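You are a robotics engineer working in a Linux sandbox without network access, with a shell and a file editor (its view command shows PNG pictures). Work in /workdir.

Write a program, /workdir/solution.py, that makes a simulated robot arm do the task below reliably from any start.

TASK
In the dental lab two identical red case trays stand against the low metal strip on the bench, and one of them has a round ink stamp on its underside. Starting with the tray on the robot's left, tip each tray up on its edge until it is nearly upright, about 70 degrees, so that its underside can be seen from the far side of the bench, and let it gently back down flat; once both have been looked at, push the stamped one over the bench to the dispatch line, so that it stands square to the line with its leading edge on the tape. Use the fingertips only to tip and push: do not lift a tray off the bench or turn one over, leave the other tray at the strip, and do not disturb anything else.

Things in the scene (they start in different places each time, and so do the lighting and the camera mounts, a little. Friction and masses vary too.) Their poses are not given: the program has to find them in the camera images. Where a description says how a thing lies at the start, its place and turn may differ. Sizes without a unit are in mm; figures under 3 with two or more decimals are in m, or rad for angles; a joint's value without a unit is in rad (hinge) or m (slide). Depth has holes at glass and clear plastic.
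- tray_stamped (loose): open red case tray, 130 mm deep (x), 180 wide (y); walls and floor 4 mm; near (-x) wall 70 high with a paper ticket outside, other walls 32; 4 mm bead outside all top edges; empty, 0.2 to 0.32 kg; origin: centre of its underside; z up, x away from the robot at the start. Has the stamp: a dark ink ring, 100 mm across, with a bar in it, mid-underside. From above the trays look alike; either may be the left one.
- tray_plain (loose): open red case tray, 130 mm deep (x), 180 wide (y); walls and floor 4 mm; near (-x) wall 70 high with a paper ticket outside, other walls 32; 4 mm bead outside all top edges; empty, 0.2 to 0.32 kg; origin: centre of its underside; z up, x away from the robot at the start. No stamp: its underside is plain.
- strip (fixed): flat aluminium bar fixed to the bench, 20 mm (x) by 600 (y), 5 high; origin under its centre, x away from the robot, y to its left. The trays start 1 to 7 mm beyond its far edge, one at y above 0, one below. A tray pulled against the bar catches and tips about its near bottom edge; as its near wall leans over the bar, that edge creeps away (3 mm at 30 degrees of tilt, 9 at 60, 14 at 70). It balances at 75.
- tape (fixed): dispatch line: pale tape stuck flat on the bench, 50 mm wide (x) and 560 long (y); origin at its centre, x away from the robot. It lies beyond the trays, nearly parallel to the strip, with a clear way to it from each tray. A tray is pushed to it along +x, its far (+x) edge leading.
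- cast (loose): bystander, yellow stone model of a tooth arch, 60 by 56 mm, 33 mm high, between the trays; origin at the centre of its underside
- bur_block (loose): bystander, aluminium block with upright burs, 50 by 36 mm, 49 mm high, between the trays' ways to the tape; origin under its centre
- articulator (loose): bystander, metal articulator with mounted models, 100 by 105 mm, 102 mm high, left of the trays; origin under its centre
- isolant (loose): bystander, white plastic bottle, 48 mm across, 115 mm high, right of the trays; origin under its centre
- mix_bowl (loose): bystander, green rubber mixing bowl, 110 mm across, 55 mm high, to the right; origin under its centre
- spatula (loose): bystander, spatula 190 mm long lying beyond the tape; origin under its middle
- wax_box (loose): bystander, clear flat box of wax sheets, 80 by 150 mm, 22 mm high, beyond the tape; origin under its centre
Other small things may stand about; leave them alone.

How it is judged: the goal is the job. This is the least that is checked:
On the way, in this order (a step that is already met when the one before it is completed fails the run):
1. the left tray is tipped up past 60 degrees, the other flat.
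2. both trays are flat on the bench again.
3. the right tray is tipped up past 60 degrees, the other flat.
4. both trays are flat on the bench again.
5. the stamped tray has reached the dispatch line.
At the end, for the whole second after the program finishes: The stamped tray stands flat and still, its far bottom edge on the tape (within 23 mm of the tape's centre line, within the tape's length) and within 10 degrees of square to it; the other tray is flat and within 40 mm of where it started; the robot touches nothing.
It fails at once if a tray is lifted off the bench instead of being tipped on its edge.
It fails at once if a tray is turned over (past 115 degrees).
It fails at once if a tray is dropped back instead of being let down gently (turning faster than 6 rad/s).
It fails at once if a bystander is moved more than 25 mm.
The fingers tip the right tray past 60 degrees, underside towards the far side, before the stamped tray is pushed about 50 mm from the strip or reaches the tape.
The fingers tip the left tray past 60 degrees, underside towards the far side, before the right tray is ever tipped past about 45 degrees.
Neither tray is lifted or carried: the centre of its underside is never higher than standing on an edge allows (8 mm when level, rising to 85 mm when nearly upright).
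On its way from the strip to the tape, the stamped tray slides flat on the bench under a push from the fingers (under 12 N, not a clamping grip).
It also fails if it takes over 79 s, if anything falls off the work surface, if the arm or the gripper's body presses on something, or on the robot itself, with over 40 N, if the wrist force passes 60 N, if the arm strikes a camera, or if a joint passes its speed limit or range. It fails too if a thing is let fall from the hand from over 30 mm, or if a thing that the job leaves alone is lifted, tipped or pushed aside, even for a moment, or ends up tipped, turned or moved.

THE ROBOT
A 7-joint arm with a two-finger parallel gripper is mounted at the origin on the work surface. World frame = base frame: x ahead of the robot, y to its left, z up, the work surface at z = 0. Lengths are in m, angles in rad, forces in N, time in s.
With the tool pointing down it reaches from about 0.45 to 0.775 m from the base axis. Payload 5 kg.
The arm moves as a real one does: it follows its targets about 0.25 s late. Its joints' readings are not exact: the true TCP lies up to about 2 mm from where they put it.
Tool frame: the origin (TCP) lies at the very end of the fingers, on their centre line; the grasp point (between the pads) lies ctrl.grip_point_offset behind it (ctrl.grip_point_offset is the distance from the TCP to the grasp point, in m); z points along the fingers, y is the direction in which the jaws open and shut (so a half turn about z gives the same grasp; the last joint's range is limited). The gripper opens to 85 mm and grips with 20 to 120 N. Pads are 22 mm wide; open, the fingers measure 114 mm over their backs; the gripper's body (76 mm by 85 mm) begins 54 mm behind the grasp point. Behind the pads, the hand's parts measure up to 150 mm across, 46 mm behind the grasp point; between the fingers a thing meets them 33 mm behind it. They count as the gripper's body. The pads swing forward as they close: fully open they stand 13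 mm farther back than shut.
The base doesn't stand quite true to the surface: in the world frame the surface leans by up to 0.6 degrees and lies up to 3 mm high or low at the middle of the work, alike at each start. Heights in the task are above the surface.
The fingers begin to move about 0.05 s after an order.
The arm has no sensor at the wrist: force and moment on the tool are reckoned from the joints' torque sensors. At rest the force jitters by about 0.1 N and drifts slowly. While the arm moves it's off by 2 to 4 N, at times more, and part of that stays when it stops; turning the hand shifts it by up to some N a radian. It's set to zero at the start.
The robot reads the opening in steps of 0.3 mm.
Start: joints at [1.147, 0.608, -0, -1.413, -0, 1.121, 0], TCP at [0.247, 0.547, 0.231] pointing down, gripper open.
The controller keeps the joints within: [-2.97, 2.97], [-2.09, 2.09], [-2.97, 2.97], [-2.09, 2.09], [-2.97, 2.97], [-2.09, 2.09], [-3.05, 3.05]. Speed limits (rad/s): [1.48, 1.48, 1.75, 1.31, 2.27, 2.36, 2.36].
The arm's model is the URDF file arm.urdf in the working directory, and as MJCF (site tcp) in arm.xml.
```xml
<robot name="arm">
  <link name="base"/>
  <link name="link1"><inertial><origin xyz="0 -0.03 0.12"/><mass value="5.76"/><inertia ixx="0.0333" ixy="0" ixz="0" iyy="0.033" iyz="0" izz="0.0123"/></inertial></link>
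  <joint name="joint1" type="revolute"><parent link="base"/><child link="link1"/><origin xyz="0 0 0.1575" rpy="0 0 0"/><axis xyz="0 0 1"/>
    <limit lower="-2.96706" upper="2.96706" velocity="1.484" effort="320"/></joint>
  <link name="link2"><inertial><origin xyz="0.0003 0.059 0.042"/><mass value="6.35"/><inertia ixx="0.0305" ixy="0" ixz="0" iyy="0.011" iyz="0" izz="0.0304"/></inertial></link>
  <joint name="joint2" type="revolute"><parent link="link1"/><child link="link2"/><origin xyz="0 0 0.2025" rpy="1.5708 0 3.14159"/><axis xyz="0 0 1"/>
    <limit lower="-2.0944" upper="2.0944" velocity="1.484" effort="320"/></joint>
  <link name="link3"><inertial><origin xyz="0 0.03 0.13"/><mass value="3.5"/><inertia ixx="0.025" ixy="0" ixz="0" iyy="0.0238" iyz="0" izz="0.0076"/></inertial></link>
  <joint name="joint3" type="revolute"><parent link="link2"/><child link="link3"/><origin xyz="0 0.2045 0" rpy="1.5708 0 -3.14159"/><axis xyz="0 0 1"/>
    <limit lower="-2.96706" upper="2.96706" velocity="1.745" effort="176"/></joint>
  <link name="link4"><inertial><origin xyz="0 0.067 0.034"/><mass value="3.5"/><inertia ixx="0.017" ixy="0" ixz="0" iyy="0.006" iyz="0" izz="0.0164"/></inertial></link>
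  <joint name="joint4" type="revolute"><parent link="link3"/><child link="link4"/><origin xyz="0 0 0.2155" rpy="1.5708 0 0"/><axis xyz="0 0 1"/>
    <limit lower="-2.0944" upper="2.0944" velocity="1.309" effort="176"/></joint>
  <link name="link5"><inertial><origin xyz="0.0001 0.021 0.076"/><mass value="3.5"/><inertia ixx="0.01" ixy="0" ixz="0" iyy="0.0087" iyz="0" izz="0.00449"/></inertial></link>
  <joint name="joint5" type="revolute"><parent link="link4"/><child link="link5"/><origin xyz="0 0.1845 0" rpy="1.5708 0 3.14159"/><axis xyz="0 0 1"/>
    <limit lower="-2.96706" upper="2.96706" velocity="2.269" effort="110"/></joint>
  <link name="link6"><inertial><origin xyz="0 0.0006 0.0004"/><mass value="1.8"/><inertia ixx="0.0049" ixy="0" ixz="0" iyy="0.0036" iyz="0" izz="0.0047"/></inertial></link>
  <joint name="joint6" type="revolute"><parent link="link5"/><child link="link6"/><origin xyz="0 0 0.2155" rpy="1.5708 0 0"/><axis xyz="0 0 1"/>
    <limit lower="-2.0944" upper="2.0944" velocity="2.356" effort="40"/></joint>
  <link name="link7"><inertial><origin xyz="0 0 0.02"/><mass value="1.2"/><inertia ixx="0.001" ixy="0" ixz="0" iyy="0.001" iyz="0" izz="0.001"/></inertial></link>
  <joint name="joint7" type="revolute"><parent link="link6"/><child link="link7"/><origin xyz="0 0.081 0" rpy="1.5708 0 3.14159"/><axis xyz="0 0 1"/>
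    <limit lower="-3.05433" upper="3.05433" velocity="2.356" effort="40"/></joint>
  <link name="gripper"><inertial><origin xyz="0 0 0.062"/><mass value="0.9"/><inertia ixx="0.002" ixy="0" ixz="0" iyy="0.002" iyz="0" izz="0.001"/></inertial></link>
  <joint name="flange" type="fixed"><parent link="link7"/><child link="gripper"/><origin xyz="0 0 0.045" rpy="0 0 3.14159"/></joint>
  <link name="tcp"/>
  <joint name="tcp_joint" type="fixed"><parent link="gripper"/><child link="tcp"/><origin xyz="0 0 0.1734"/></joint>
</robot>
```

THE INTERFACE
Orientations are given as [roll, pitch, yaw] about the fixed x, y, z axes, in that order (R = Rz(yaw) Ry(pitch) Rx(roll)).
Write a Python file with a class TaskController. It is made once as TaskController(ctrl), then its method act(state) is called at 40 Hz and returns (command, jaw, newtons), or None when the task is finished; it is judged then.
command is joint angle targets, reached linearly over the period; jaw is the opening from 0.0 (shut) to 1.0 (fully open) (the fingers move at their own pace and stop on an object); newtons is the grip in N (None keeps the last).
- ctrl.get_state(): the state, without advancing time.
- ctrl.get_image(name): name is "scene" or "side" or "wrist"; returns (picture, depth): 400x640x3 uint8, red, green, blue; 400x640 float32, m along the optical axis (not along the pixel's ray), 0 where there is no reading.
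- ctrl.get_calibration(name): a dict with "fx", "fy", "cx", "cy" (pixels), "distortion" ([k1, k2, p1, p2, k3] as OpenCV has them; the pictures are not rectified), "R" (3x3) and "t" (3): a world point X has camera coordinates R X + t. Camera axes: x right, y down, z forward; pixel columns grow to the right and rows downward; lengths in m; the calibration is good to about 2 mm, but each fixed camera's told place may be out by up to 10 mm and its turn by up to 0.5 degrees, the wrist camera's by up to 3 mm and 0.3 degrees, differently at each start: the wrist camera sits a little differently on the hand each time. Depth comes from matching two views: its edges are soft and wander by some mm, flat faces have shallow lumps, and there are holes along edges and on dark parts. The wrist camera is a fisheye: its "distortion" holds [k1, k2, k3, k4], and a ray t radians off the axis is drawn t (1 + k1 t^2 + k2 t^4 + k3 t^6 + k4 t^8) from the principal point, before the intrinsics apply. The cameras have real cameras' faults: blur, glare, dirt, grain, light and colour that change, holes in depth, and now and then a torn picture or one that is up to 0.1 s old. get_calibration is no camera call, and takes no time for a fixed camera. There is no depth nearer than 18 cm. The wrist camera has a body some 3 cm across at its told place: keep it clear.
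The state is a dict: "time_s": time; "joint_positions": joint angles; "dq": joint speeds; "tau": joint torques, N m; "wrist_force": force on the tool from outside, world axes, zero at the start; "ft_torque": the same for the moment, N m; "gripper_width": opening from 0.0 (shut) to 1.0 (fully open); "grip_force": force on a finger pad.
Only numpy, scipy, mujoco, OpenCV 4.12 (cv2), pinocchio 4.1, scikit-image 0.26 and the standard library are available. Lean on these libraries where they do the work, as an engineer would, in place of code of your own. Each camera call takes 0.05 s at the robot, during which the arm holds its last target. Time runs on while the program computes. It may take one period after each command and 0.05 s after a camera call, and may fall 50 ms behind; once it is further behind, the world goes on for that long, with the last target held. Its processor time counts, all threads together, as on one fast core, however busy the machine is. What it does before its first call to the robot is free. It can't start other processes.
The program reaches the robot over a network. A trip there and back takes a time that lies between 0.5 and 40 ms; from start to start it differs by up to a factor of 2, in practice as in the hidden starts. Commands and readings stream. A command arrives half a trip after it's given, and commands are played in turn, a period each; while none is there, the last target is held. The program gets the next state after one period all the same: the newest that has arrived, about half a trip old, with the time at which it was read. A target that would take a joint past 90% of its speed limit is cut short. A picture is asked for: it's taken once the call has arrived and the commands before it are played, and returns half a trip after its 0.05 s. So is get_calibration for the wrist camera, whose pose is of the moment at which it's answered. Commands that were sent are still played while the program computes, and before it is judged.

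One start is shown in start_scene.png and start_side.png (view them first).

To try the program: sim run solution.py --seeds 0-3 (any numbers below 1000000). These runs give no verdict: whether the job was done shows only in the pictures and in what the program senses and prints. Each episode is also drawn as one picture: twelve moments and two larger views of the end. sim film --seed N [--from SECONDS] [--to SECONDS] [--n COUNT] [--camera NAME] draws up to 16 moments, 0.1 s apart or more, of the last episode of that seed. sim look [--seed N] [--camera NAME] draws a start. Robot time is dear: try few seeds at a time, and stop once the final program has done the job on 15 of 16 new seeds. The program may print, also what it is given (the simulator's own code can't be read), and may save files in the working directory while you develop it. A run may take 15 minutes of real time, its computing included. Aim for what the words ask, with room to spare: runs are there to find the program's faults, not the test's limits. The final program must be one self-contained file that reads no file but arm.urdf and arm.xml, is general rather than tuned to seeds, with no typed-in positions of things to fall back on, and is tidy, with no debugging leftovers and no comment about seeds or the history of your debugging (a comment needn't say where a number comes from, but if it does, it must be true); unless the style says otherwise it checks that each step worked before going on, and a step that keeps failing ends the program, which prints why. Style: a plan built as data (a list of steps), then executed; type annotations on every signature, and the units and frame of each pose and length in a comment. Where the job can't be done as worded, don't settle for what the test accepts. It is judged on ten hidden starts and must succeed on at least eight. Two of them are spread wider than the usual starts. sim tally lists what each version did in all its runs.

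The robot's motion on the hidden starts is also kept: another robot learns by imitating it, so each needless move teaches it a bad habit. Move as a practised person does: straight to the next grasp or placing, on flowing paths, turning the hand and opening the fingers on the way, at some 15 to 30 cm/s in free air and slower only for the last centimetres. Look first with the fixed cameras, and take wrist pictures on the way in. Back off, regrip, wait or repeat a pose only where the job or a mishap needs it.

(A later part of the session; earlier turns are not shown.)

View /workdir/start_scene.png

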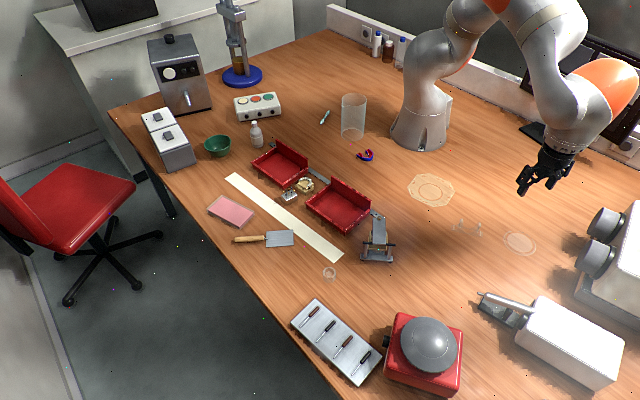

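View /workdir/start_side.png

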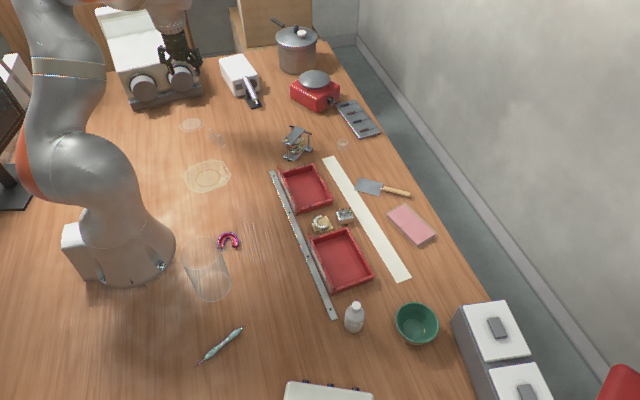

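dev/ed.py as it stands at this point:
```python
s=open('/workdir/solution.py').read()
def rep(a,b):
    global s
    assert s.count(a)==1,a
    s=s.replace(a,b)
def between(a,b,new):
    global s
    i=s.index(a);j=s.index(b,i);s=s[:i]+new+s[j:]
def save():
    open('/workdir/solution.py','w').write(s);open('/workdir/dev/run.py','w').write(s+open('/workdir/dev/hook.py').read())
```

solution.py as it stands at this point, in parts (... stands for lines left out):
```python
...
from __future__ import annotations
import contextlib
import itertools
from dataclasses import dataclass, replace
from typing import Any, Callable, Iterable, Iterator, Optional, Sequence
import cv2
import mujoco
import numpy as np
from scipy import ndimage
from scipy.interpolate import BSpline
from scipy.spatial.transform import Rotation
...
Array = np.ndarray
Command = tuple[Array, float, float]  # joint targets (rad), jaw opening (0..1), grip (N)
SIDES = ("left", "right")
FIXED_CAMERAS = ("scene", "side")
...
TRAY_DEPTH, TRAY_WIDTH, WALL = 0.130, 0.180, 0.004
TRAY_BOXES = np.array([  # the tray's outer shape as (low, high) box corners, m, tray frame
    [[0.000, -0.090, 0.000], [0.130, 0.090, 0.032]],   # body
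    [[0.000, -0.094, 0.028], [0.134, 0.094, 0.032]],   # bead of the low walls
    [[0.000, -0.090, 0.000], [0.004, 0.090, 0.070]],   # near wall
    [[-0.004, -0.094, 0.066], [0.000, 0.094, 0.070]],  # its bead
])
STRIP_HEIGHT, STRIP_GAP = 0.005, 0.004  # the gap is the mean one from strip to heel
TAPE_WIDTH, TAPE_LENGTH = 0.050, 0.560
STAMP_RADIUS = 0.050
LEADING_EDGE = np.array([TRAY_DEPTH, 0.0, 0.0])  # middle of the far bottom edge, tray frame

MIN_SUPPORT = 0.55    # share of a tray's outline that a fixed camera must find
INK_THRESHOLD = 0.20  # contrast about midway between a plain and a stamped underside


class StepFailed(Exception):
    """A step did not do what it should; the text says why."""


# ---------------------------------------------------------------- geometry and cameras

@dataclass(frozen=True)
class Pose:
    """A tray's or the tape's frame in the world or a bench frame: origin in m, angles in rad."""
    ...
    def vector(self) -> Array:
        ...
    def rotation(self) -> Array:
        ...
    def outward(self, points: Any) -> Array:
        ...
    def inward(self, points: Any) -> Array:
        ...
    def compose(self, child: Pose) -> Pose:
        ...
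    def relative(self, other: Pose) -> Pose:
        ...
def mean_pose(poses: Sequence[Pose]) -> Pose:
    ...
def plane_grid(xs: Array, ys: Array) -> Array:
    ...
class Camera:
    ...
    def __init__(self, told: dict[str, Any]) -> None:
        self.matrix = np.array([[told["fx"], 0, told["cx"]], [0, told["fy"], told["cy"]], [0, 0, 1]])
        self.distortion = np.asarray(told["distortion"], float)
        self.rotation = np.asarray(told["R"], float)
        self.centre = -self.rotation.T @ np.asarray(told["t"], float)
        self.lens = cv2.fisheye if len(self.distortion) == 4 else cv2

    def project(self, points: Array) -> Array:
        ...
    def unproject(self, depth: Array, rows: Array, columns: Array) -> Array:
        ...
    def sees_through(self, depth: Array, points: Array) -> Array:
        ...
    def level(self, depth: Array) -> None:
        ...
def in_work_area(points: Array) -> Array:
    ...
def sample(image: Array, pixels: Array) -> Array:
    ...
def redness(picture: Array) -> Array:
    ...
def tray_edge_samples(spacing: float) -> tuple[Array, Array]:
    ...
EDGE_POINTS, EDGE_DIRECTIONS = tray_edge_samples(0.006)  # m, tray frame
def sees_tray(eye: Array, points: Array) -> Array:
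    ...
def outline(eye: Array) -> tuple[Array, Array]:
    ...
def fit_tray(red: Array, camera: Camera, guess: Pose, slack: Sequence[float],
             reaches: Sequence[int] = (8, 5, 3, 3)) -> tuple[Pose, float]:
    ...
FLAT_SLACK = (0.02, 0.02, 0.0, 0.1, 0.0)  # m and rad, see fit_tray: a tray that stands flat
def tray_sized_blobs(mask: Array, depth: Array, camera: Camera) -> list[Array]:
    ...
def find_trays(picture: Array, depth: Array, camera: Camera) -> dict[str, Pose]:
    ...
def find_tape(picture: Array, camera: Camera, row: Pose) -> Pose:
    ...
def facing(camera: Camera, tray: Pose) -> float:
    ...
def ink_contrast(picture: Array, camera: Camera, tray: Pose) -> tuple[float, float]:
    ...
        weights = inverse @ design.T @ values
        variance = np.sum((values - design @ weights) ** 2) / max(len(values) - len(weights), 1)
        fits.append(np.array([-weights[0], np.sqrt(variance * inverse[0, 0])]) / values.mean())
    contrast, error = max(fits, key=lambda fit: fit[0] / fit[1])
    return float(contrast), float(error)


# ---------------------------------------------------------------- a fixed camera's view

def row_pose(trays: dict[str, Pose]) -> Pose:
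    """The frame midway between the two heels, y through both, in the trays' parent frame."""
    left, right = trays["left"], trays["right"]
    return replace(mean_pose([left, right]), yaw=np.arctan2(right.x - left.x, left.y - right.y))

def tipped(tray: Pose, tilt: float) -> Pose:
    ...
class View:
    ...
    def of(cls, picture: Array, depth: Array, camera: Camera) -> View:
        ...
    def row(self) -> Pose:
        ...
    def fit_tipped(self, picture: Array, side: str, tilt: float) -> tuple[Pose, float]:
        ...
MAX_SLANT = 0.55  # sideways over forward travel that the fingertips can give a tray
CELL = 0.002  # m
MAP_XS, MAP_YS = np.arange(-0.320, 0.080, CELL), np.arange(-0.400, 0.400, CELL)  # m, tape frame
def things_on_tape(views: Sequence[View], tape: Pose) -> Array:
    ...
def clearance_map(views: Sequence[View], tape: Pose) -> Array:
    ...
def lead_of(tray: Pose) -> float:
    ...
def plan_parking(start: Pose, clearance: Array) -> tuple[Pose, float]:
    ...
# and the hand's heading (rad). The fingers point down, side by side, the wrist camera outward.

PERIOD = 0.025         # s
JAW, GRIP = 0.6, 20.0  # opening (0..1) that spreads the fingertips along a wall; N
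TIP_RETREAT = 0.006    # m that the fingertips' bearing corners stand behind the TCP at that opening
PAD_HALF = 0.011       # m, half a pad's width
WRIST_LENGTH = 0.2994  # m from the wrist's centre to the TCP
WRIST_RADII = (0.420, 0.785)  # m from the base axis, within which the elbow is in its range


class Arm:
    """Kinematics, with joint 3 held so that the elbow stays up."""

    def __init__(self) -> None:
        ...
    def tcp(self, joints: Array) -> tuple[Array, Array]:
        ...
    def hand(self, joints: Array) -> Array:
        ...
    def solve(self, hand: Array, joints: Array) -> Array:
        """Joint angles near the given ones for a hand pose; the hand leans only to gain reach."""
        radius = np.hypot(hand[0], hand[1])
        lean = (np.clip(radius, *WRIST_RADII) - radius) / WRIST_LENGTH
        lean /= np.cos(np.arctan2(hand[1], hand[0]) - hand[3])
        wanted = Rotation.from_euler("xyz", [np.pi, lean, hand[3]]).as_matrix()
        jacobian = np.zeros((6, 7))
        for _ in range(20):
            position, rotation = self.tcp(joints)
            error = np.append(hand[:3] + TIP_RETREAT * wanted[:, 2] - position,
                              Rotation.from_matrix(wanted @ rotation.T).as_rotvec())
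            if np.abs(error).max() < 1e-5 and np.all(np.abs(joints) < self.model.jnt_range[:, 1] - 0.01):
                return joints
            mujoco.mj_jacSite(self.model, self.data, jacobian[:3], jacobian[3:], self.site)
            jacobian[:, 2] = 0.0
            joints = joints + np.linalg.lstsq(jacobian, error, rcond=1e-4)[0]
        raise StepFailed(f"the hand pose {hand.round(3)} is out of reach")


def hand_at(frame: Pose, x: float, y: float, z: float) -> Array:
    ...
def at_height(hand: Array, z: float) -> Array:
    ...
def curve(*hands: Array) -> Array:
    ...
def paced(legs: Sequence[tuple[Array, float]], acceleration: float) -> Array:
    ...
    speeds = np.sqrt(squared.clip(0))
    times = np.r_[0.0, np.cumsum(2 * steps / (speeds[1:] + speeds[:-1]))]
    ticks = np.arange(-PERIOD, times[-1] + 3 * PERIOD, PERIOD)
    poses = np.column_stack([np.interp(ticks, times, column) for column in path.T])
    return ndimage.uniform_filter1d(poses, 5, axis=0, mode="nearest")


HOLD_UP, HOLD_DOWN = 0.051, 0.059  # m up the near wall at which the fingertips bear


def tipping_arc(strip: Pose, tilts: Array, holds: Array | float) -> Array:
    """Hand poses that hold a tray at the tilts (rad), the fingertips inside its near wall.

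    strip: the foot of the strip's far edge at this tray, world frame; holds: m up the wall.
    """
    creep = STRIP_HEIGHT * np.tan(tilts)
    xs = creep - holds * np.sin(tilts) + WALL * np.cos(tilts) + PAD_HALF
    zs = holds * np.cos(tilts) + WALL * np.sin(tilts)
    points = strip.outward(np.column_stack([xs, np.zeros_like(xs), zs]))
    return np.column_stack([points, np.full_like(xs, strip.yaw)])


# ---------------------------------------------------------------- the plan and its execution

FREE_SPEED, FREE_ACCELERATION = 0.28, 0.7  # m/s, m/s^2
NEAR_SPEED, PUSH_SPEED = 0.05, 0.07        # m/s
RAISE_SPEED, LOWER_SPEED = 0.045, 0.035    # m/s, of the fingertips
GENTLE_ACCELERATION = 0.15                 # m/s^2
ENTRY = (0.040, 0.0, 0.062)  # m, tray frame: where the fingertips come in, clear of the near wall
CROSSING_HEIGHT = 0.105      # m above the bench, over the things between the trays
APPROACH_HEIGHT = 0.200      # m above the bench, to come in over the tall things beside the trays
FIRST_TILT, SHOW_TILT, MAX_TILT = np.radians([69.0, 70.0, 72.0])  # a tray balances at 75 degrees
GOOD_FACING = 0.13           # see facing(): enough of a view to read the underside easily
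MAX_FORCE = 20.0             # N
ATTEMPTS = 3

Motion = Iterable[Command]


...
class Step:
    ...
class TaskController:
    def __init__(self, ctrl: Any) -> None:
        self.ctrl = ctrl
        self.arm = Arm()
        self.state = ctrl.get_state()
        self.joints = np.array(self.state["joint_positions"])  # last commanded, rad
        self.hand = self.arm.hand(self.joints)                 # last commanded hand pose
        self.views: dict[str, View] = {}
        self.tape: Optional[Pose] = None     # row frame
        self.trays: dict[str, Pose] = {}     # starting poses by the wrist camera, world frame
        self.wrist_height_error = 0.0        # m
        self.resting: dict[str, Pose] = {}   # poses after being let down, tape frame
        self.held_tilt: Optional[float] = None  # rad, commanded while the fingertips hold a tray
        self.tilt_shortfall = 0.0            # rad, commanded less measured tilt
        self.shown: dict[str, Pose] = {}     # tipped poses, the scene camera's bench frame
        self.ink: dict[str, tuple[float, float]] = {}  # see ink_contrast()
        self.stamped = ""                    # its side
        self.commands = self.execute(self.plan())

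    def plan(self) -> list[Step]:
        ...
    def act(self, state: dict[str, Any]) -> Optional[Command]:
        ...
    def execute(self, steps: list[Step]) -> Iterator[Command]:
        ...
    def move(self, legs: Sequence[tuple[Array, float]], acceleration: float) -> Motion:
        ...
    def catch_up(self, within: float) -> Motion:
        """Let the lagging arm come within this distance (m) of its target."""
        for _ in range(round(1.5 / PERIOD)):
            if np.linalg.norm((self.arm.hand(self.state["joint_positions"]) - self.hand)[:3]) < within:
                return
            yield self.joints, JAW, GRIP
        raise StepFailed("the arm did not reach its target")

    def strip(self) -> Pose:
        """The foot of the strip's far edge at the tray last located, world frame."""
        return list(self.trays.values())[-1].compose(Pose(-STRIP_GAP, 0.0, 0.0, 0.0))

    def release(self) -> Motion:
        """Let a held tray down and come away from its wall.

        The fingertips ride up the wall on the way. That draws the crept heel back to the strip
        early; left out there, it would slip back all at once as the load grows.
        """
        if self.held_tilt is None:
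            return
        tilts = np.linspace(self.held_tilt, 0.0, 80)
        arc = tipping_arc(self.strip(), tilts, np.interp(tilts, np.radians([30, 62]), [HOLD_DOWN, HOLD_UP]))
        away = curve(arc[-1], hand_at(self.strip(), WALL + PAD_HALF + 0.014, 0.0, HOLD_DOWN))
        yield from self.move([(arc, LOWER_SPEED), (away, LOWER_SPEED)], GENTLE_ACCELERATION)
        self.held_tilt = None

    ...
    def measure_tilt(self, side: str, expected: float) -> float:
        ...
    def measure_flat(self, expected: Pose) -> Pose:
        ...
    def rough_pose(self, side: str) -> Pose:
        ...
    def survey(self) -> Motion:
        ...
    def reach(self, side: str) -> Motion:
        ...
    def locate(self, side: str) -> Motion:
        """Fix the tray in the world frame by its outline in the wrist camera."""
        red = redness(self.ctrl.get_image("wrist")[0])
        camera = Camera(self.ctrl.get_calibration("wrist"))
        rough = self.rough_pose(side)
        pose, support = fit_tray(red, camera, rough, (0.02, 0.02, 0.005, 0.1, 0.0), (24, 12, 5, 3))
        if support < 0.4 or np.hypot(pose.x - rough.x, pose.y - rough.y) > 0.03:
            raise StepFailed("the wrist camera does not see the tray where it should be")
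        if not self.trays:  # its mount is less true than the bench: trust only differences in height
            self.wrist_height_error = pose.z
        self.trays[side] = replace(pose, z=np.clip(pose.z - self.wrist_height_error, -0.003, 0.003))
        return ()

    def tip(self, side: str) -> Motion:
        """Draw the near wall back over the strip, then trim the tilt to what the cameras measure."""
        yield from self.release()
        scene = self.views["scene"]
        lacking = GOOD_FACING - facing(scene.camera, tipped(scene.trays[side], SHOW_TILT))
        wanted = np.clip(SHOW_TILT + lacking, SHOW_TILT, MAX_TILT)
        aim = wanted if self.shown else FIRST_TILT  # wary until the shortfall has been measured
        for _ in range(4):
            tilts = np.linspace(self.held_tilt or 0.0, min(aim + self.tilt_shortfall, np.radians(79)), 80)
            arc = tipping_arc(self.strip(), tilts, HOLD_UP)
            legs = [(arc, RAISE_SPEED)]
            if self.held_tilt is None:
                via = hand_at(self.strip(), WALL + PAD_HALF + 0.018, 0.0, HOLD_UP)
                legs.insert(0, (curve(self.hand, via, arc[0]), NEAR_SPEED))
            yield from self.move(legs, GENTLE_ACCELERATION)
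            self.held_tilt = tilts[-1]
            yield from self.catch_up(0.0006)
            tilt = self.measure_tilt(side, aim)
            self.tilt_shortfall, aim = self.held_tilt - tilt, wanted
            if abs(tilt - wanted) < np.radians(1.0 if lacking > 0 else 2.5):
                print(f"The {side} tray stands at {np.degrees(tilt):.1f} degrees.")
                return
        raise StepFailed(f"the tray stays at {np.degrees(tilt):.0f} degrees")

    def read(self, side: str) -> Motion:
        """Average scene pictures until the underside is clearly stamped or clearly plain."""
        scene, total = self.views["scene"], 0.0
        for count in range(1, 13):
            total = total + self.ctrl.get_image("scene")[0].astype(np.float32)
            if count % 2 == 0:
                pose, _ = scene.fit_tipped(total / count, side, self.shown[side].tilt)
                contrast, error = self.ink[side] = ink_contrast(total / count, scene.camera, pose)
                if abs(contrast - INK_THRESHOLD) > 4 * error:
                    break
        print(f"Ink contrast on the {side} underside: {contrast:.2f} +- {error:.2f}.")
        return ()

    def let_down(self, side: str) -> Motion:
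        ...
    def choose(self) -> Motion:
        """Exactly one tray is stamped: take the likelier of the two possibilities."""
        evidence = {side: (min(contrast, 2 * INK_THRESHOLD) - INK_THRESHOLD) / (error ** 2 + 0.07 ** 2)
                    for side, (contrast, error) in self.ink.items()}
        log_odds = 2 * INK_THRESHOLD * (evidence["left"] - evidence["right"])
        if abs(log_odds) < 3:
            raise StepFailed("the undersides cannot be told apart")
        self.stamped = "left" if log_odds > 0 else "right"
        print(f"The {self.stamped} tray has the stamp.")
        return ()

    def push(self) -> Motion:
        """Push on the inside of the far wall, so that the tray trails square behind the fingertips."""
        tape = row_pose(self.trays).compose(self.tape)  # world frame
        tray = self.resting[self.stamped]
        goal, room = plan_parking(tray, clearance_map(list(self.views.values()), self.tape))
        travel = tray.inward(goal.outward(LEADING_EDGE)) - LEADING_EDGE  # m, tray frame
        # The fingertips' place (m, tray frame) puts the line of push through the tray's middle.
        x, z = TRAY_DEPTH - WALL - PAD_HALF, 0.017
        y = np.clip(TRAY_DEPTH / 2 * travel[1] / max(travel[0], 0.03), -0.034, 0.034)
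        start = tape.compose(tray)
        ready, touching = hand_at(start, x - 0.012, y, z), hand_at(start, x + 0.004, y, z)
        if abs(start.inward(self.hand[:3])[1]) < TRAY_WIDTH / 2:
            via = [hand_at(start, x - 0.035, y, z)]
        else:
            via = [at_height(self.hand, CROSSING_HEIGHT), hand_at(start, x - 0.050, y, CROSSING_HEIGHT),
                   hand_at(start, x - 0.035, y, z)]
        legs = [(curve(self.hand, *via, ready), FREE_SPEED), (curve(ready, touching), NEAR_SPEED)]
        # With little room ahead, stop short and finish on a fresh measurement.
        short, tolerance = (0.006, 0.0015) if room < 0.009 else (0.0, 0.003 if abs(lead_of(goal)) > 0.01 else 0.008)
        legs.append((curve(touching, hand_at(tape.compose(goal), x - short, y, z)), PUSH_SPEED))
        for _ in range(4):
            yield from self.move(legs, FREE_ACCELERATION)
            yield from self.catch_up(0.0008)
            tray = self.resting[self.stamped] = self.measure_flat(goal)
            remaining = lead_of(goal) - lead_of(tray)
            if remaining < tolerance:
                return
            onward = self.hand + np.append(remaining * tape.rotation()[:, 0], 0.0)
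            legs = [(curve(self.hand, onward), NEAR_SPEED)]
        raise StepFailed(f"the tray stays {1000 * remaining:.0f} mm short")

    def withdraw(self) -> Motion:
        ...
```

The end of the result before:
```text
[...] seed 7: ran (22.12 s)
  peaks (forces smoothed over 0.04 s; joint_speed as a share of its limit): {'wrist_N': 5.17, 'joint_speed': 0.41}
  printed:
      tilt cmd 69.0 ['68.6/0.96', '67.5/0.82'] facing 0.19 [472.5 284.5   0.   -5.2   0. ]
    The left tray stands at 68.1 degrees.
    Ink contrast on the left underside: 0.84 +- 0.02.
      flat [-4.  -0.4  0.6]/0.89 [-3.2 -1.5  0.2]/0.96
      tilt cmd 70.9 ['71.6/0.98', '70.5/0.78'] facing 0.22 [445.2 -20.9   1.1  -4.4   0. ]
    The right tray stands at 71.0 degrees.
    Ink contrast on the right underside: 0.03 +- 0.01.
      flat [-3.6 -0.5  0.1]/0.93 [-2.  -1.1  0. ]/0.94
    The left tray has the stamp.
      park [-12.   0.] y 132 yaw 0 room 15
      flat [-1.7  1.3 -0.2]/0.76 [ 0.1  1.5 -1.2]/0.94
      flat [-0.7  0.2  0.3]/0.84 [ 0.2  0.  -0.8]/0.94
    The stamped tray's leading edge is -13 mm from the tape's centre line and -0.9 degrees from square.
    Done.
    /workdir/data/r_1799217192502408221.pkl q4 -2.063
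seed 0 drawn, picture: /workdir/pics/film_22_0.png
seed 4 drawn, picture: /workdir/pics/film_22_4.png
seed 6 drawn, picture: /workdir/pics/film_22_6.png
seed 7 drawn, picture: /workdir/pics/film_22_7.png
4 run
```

```bash
cd /workdir; cat > dev/sheet.py <<'E'
import sys;sys.path.insert(0,'/workdir')
from solution import *
import pickle,re
txt=open(sys.argv[1]).read() if sys.argv[1].endswith('txt') else ' '.join(sys.argv[1:])
rows=[]
def crop(im,c,k,size=(290,215)):
    return cv2.warpAffine(im,np.array([[k,0,size[0]/2-k*c[0]],[0,k,size[1]/2-k*c[1]]]),size,flags=cv2.INTER_CUBIC)
for f in re.findall(r'data/r_\d+.pkl',txt):
    log,tr=pickle.load(open(f,'rb'));v=View.of(*log[0][2],Camera(log[1][2]));w=View.of(*log[2][2],Camera(log[3][2]));tp=find_tape(v.pictures[0],v.camera,v.row)
    I=[l for l in log if l[0]=='img'];r=[];runs=[list(g) for k,g in itertools.groupby(I,lambda l:l[1]) if k=='scene'];runs=[g for g in runs if len(g)>2]
    for g,s in zip(runs,SIDES): r.append(crop(np.mean([l[2][0] for l in g[:-1]],0).astype(np.uint8),v.camera.project(v.trays[s].outward([[.02,0,.06]]))[0],3))
    while len(r)<2:r.append(np.zeros((215,290,3),np.uint8))
    G=v.camera.project(tp.outward(plane_grid(np.linspace(.17,-.26,215),np.linspace(.45,-.45,450))))
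    a,b=sample(I[0][2][0],G),sample(I[-2][2][0],G)
    r+=[b.astype(np.uint8),np.clip(128+b*a.mean((0,1))/b.mean((0,1))-a,0,255).astype(np.uint8),crop(I[-1][2][0],w.camera.project(w.row.outward([[.12,0,0]]))[0],1.3)];rows.append(np.hstack(r))
for i in range(0,len(rows),8):cv2.imwrite('pics/sheet%d.png'%(i//8),np.vstack(rows[i:i+8])[...,::-1])
E
python3 dev/sheet.py data/r_*; sim film --seed 4 --from 6.4 --to 9.4 --n 16 --camera side
```

View /workdir/pics/sheet0.png

View /workdir/pics/film_22_4.png

```text
picture: /workdir/pics/part_0_4.png
```

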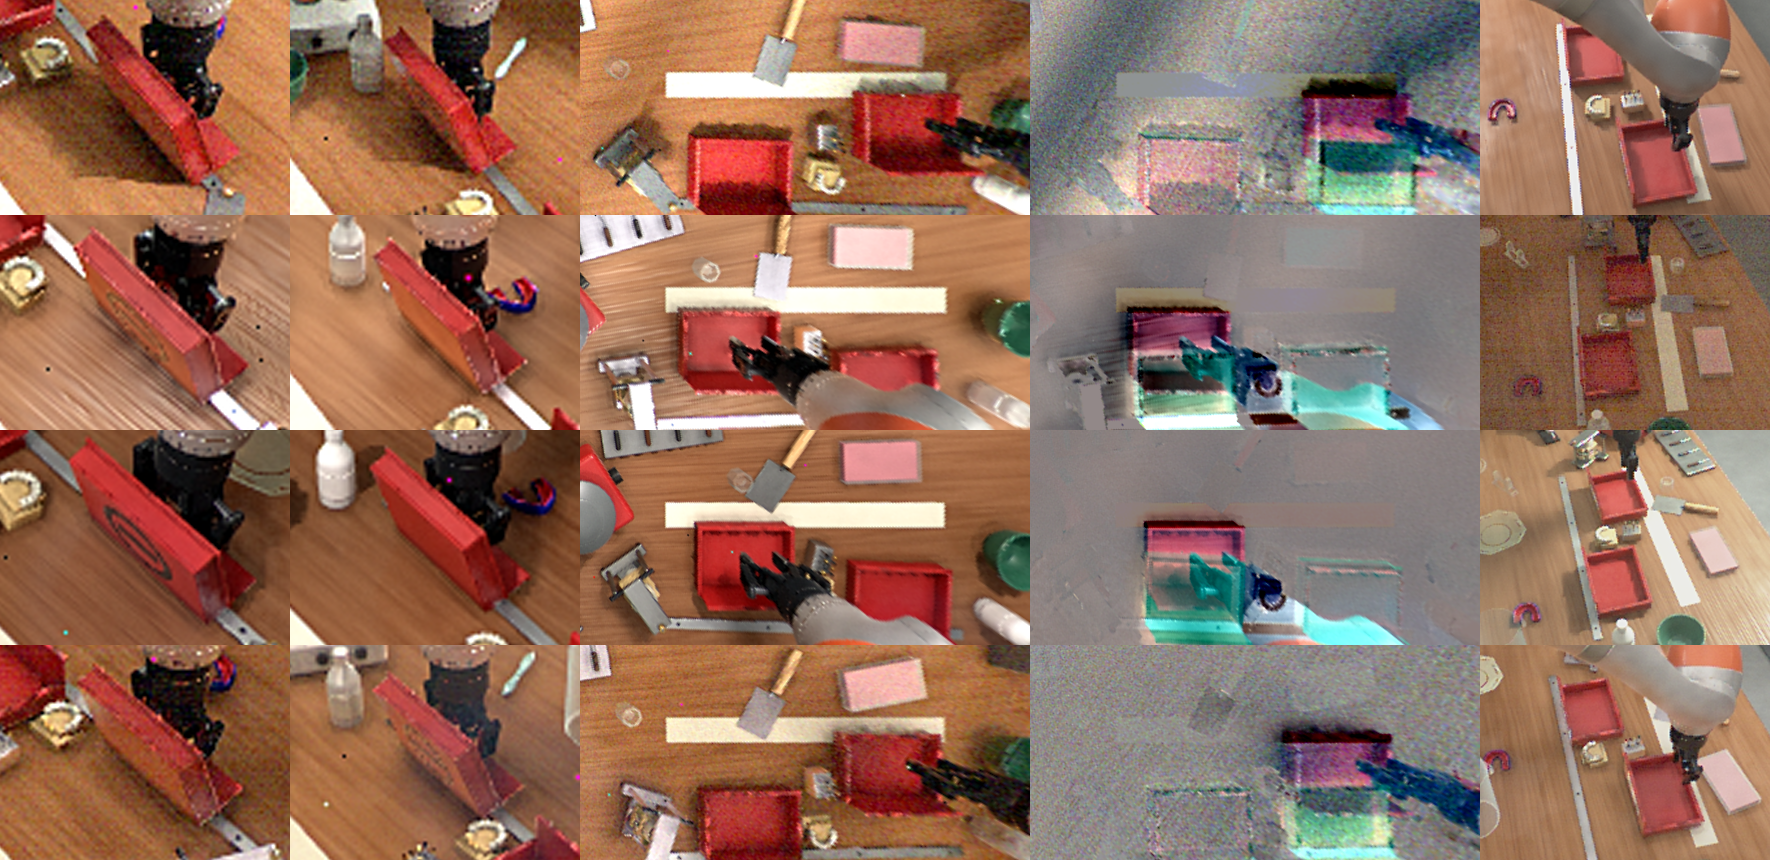

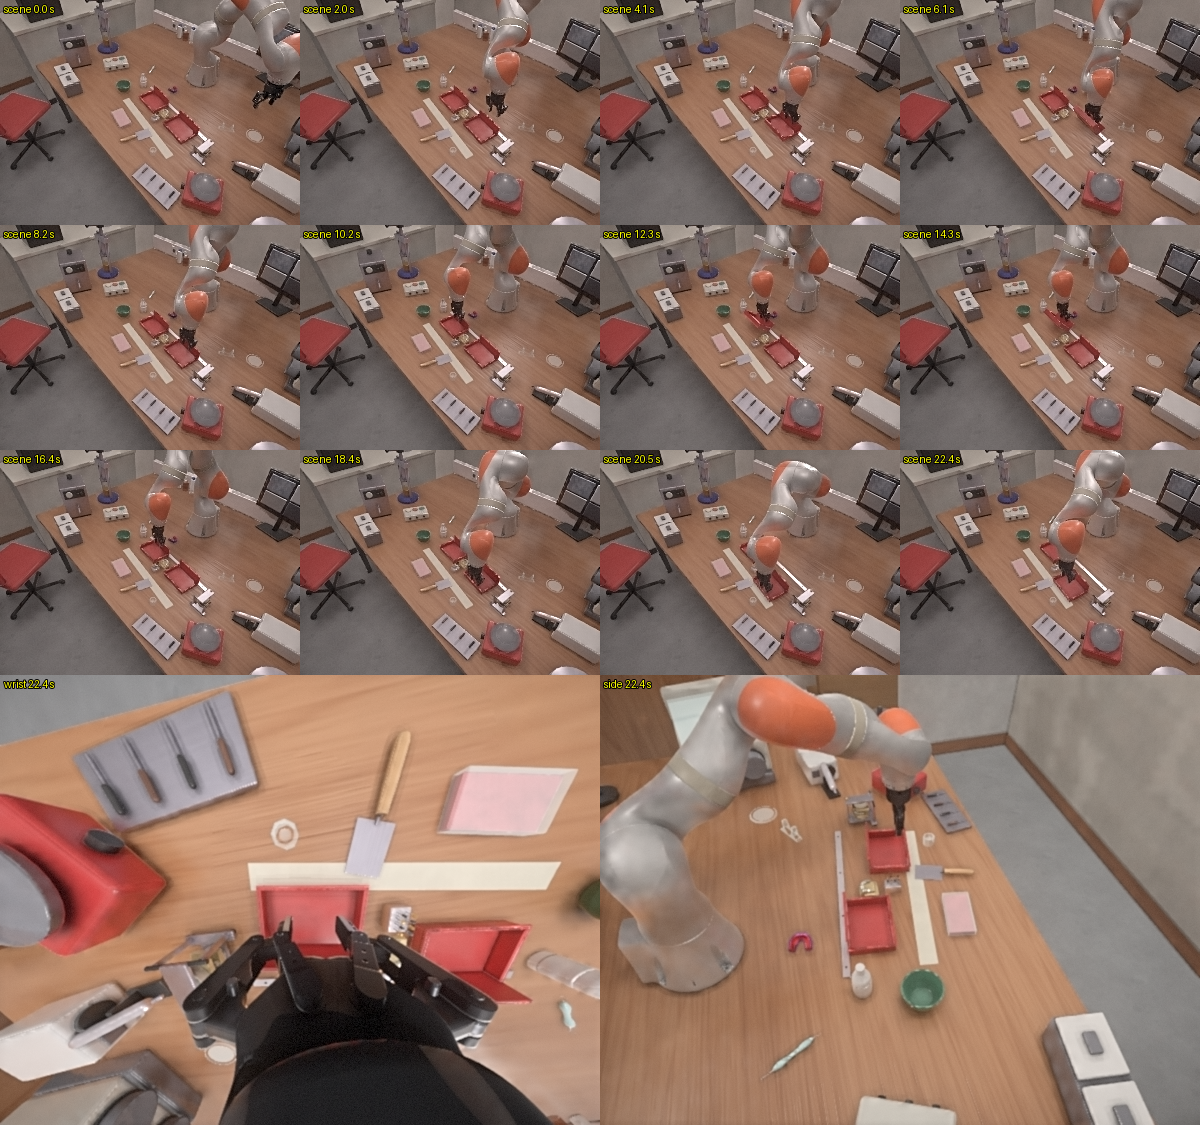

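```bash
cd /workdir/dev; python3 - <<'E'
from ed import *
between('MIN_SUPPORT = ','\n\nclass StepFailed',"MIN_SUPPORT = 0.55  # share of a tray's outline that a fixed camera must find\n")
rep('''# ---------------------------------------------------------------- a fixed camera's view''','''def stamp_evidence(contrast: float, error: float) -> float:
    """Log-likelihood ratio, stamped against plain, of an ink contrast; the ink may be faint."""
    means, spreads = np.array([0.5, 0.02]), np.hypot([0.25, 0.025], 1.5 * error)
    stamped, plain = -0.5 * ((max(contrast, 0.0) - means) / spreads) ** 2 - np.log(spreads)
    return float(stamped - plain)


# ---------------------------------------------------------------- a fixed camera's view''')
rep('''self.ink: dict[str, tuple[float, float]] = {}  # see ink_contrast()''','''self.evidence: dict[str, float] = {}  # see stamp_evidence()''')
rep('''                contrast, error = self.ink[side] = ink_contrast(total / count, scene.camera, pose)
                if abs(contrast - INK_THRESHOLD) > 4 * error:
''','''                contrast, error = ink_contrast(total / count, scene.camera, pose)
                self.evidence[side] = stamp_evidence(contrast, error)
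                if not -3 < self.evidence[side] < 8:
''')
between('''        evidence = {side: (min''','''            raise StepFailed("the undersides''','''        log_odds = self.evidence["left"] - self.evidence["right"]
        if abs(log_odds) < 2:
''')
between('WRIST_RADII = ','class Arm','''SHOULDER_HEIGHT = 0.360       # m, world frame
WRIST_SPANS = (0.416, 0.790)  # m from the shoulder, within which the elbow is in its range
BODY_HALF = 0.038      # m, half the thickness of the gripper's body


def lean_for(hand: Array) -> float:
    """How far (rad) the hand must lean away from the robot for a hand pose to be in reach."""
    radius = np.hypot(hand[0], hand[1])
    rise = hand[2] - TIP_RETREAT + WRIST_LENGTH - SHOULDER_HEIGHT
    lacking = np.clip(radius, *np.sqrt(np.square(WRIST_SPANS) - rise ** 2)) - radius
    return float(lacking / WRIST_LENGTH / np.cos(np.arctan2(hand[1], hand[0]) - hand[3]))


''')
between('''        radius = np.hypot(hand[0], hand[1])
        lean =''','        jacobian = np.zeros','''        wanted = Rotation.from_euler("xyz", [np.pi, lean_for(hand), hand[3]]).as_matrix()
''')
between('HOLD_UP, HOLD_DOWN = ','def tipping_arc','')
rep('''FIRST_TILT, SHOW_TILT, MAX_TILT = np.radians([69.0, 70.0, 72.0])  # a tray balances at 75 degrees
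''','''MIN_TILT, FIRST_TILT, SHOW_TILT, MAX_TILT = np.radians([66, 69, 70, 72])  # it balances at 75 degrees
''')
rep('''# ---------------------------------------------------------------- the plan and''','''def body_clearance(strip: Pose, tilt: float, hold: float) -> float:
    """Room (m) between the gripper's body and the raised far wall; arguments as in tipping_arc."""
    hand = tipping_arc(strip, np.array([tilt]), hold)[0]
    tray = Pose(STRIP_HEIGHT * np.tan(tilt), 0.0, 0.0, 0.0, tilt)  # in the strip's frame
    x, _, z = tray.outward([TRAY_DEPTH - WALL, 0.0, TRAY_BOXES[0, 1, 2]]) - strip.inward(hand[:3])
    lean = lean_for(hand)
    return float(x * np.cos(lean) - z * np.sin(lean) - BODY_HALF)


def plan_tipping(strip: Pose, tilt: float) -> tuple[float, float]:
    """The hold (m up the near wall) and the tilt (rad, at most this one) that keep the body clear."""
    holds = np.linspace(0.051, 0.058, 8)
    hold = next((hold for hold in holds if body_clearance(strip, tilt, hold) > 0.008), holds[-1])
    tilts = np.linspace(tilt, MIN_TILT, 13)
    return hold, next((tilt for tilt in tilts if body_clearance(strip, tilt, hold) > 0.002), MIN_TILT)


# ---------------------------------------------------------------- the plan and''')
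import ed
line='''MIN_TILT, FIRST_TILT, SHOW_TILT, MAX_TILT = np.radians([66, 69, 70, 72])  # it balances at 75 degrees
'''
rep(line,'');rep('def tipping_arc(','# ---------------------------------------------------------------- tipping a tray\n\n'+line+'\n\ndef tipping_arc(')
between('    def strip(self)','    def release','')
ed.s=ed.s.replace('self.strip()','self.strip')
rep('''        self.held_tilt: Optional''','''        self.strip: Optional[Pose] = None    # at the tray in hand, see tipping_arc()
        self.hold = 0.0                      # m up its near wall
        self.held_tilt: Optional''')
rep('''-0.003, 0.003))
''','''-0.003, 0.003))
        self.strip = self.trays[side].compose(Pose(-STRIP_GAP, 0.0, 0.0, 0.0))
''')
between('        arc = tipping_arc(self.strip, tilts, np.interp','        yield from self.move([(arc, LOWER','''        holds = np.interp(tilts, np.radians([30, 62]), [min(self.hold + 0.008, 0.061), self.hold])
        arc = tipping_arc(self.strip, tilts, holds)
        away = curve(arc[-1], hand_at(self.strip, WALL + PAD_HALF + 0.014, 0.0, holds[-1]))
''')
rep('''        wanted = np.clip(SHOW_TILT + lacking, SHOW_TILT, MAX_TILT)
        aim = wanted if self.shown else FIRST_TILT  # wary until the shortfall has been measured
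''','''        self.hold, wanted = plan_tipping(self.strip, np.clip(SHOW_TILT + lacking, SHOW_TILT, MAX_TILT))
        aim = wanted if self.shown else min(wanted, FIRST_TILT)  # wary until the shortfall is known
''')
ed.s=ed.s.replace('HOLD_UP','self.hold')
rep('''            if abs(tilt - wanted) < np.radians(1.0 if lacking > 0 else 2.5):
''','''            if wanted - np.radians(1.0 if lacking > 0 else 2.5) < tilt < MAX_TILT + np.radians(1.5):
''')
rep('''        short, tolerance = (0.006, 0.0015) if room < 0.009 else (0.0, 0.003 if abs(lead_of(goal)) > 0.01 else 0.008)
''','''        short = 0.006 if room < 0.009 else 0.0
        tolerance = np.clip(lead_of(goal) + 0.018, 0.001, 0.008)  # m; less by the tape's near edge
''')
rep('''        self.lens = cv2.fisheye if len(self.distortion) == 4 else cv2
''','''        self.lens = cv2.fisheye if len(self.distortion) == 4 else cv2
''')
save()
open('stress.py','w').write(open('run.py').read()+'''
_B2=TaskController
class TaskController(_B2):
    def choose(s):
        super().choose();s.stamped='left';return ()
    def survey(s):
        global WRIST_SPANS
        super().survey();r=min(np.hypot(s.rough_pose(k).x,s.rough_pose(k).y) for k in SIDES);WRIST_SPANS=(r+.036,.79);return ()
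''')
E
cd ..; sim run dev/stress.py --seeds 6 | tee dev/s.txt; python3 dev/sheet.py dev/s.txt; sim film --seed 6 --from 5.6 --to 8.6 --n 16 --camera wrist
```

View /workdir/pics/sheet0.png

```text
seed 6: ran (24.61 s)
  peaks (forces smoothed over 0.04 s; joint_speed as a share of its limit): {'wrist_N': 4.45, 'joint_speed': 0.38}
  printed:
      tilt cmd 66.0 ['64.3/0.71', '64.3/0.81'] facing 0.12 [465.7  48.2   0.   -1.1   0. ]
    The left tray stands at 64.3 degrees.
    Ink contrast on the left underside: 0.01 +- 0.02.
      flat [-3.8 -0.3 -0.3]/0.87 [-4.   0.4  0.2]/0.98
      tilt cmd 71.7 ['72.2/0.98', '71.1/0.70'] facing 0.22 [ 454.2 -226.3    1.9   -1.2    0. ]
    The right tray stands at 71.6 degrees.
    Ink contrast on the right underside: 0.27 +- 0.02.
      flat [-2.4  1.4 -0.9]/0.82 [-1.7 -1.   0.2]/0.96
    The right tray has the stamp.
      park [-18.  52.] y 180 yaw 0 room 0
      flat [-6.8 -2.9 -0.1]/0.69 [-6.8 -0.2 -0.2]/0.91
      flat [-1.6  0.9 -1.9]/0.63 [ 0.7  1.  -1. ]/0.82
      flat [-0.8  1.6 -1. ]/0.71 [0.8 1.4 0.2]/0.97
    The stamped tray's leading edge is -18 mm from the tape's centre line and -1.8 degrees from square.
    Done.
    /workdir/data/r_1799217340316822251.pkl q4 -1.826
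seed 6 drawn, picture: /workdir/pics/film_23_6.png
1 run
picture: /workdir/pics/part_1_6.png
```

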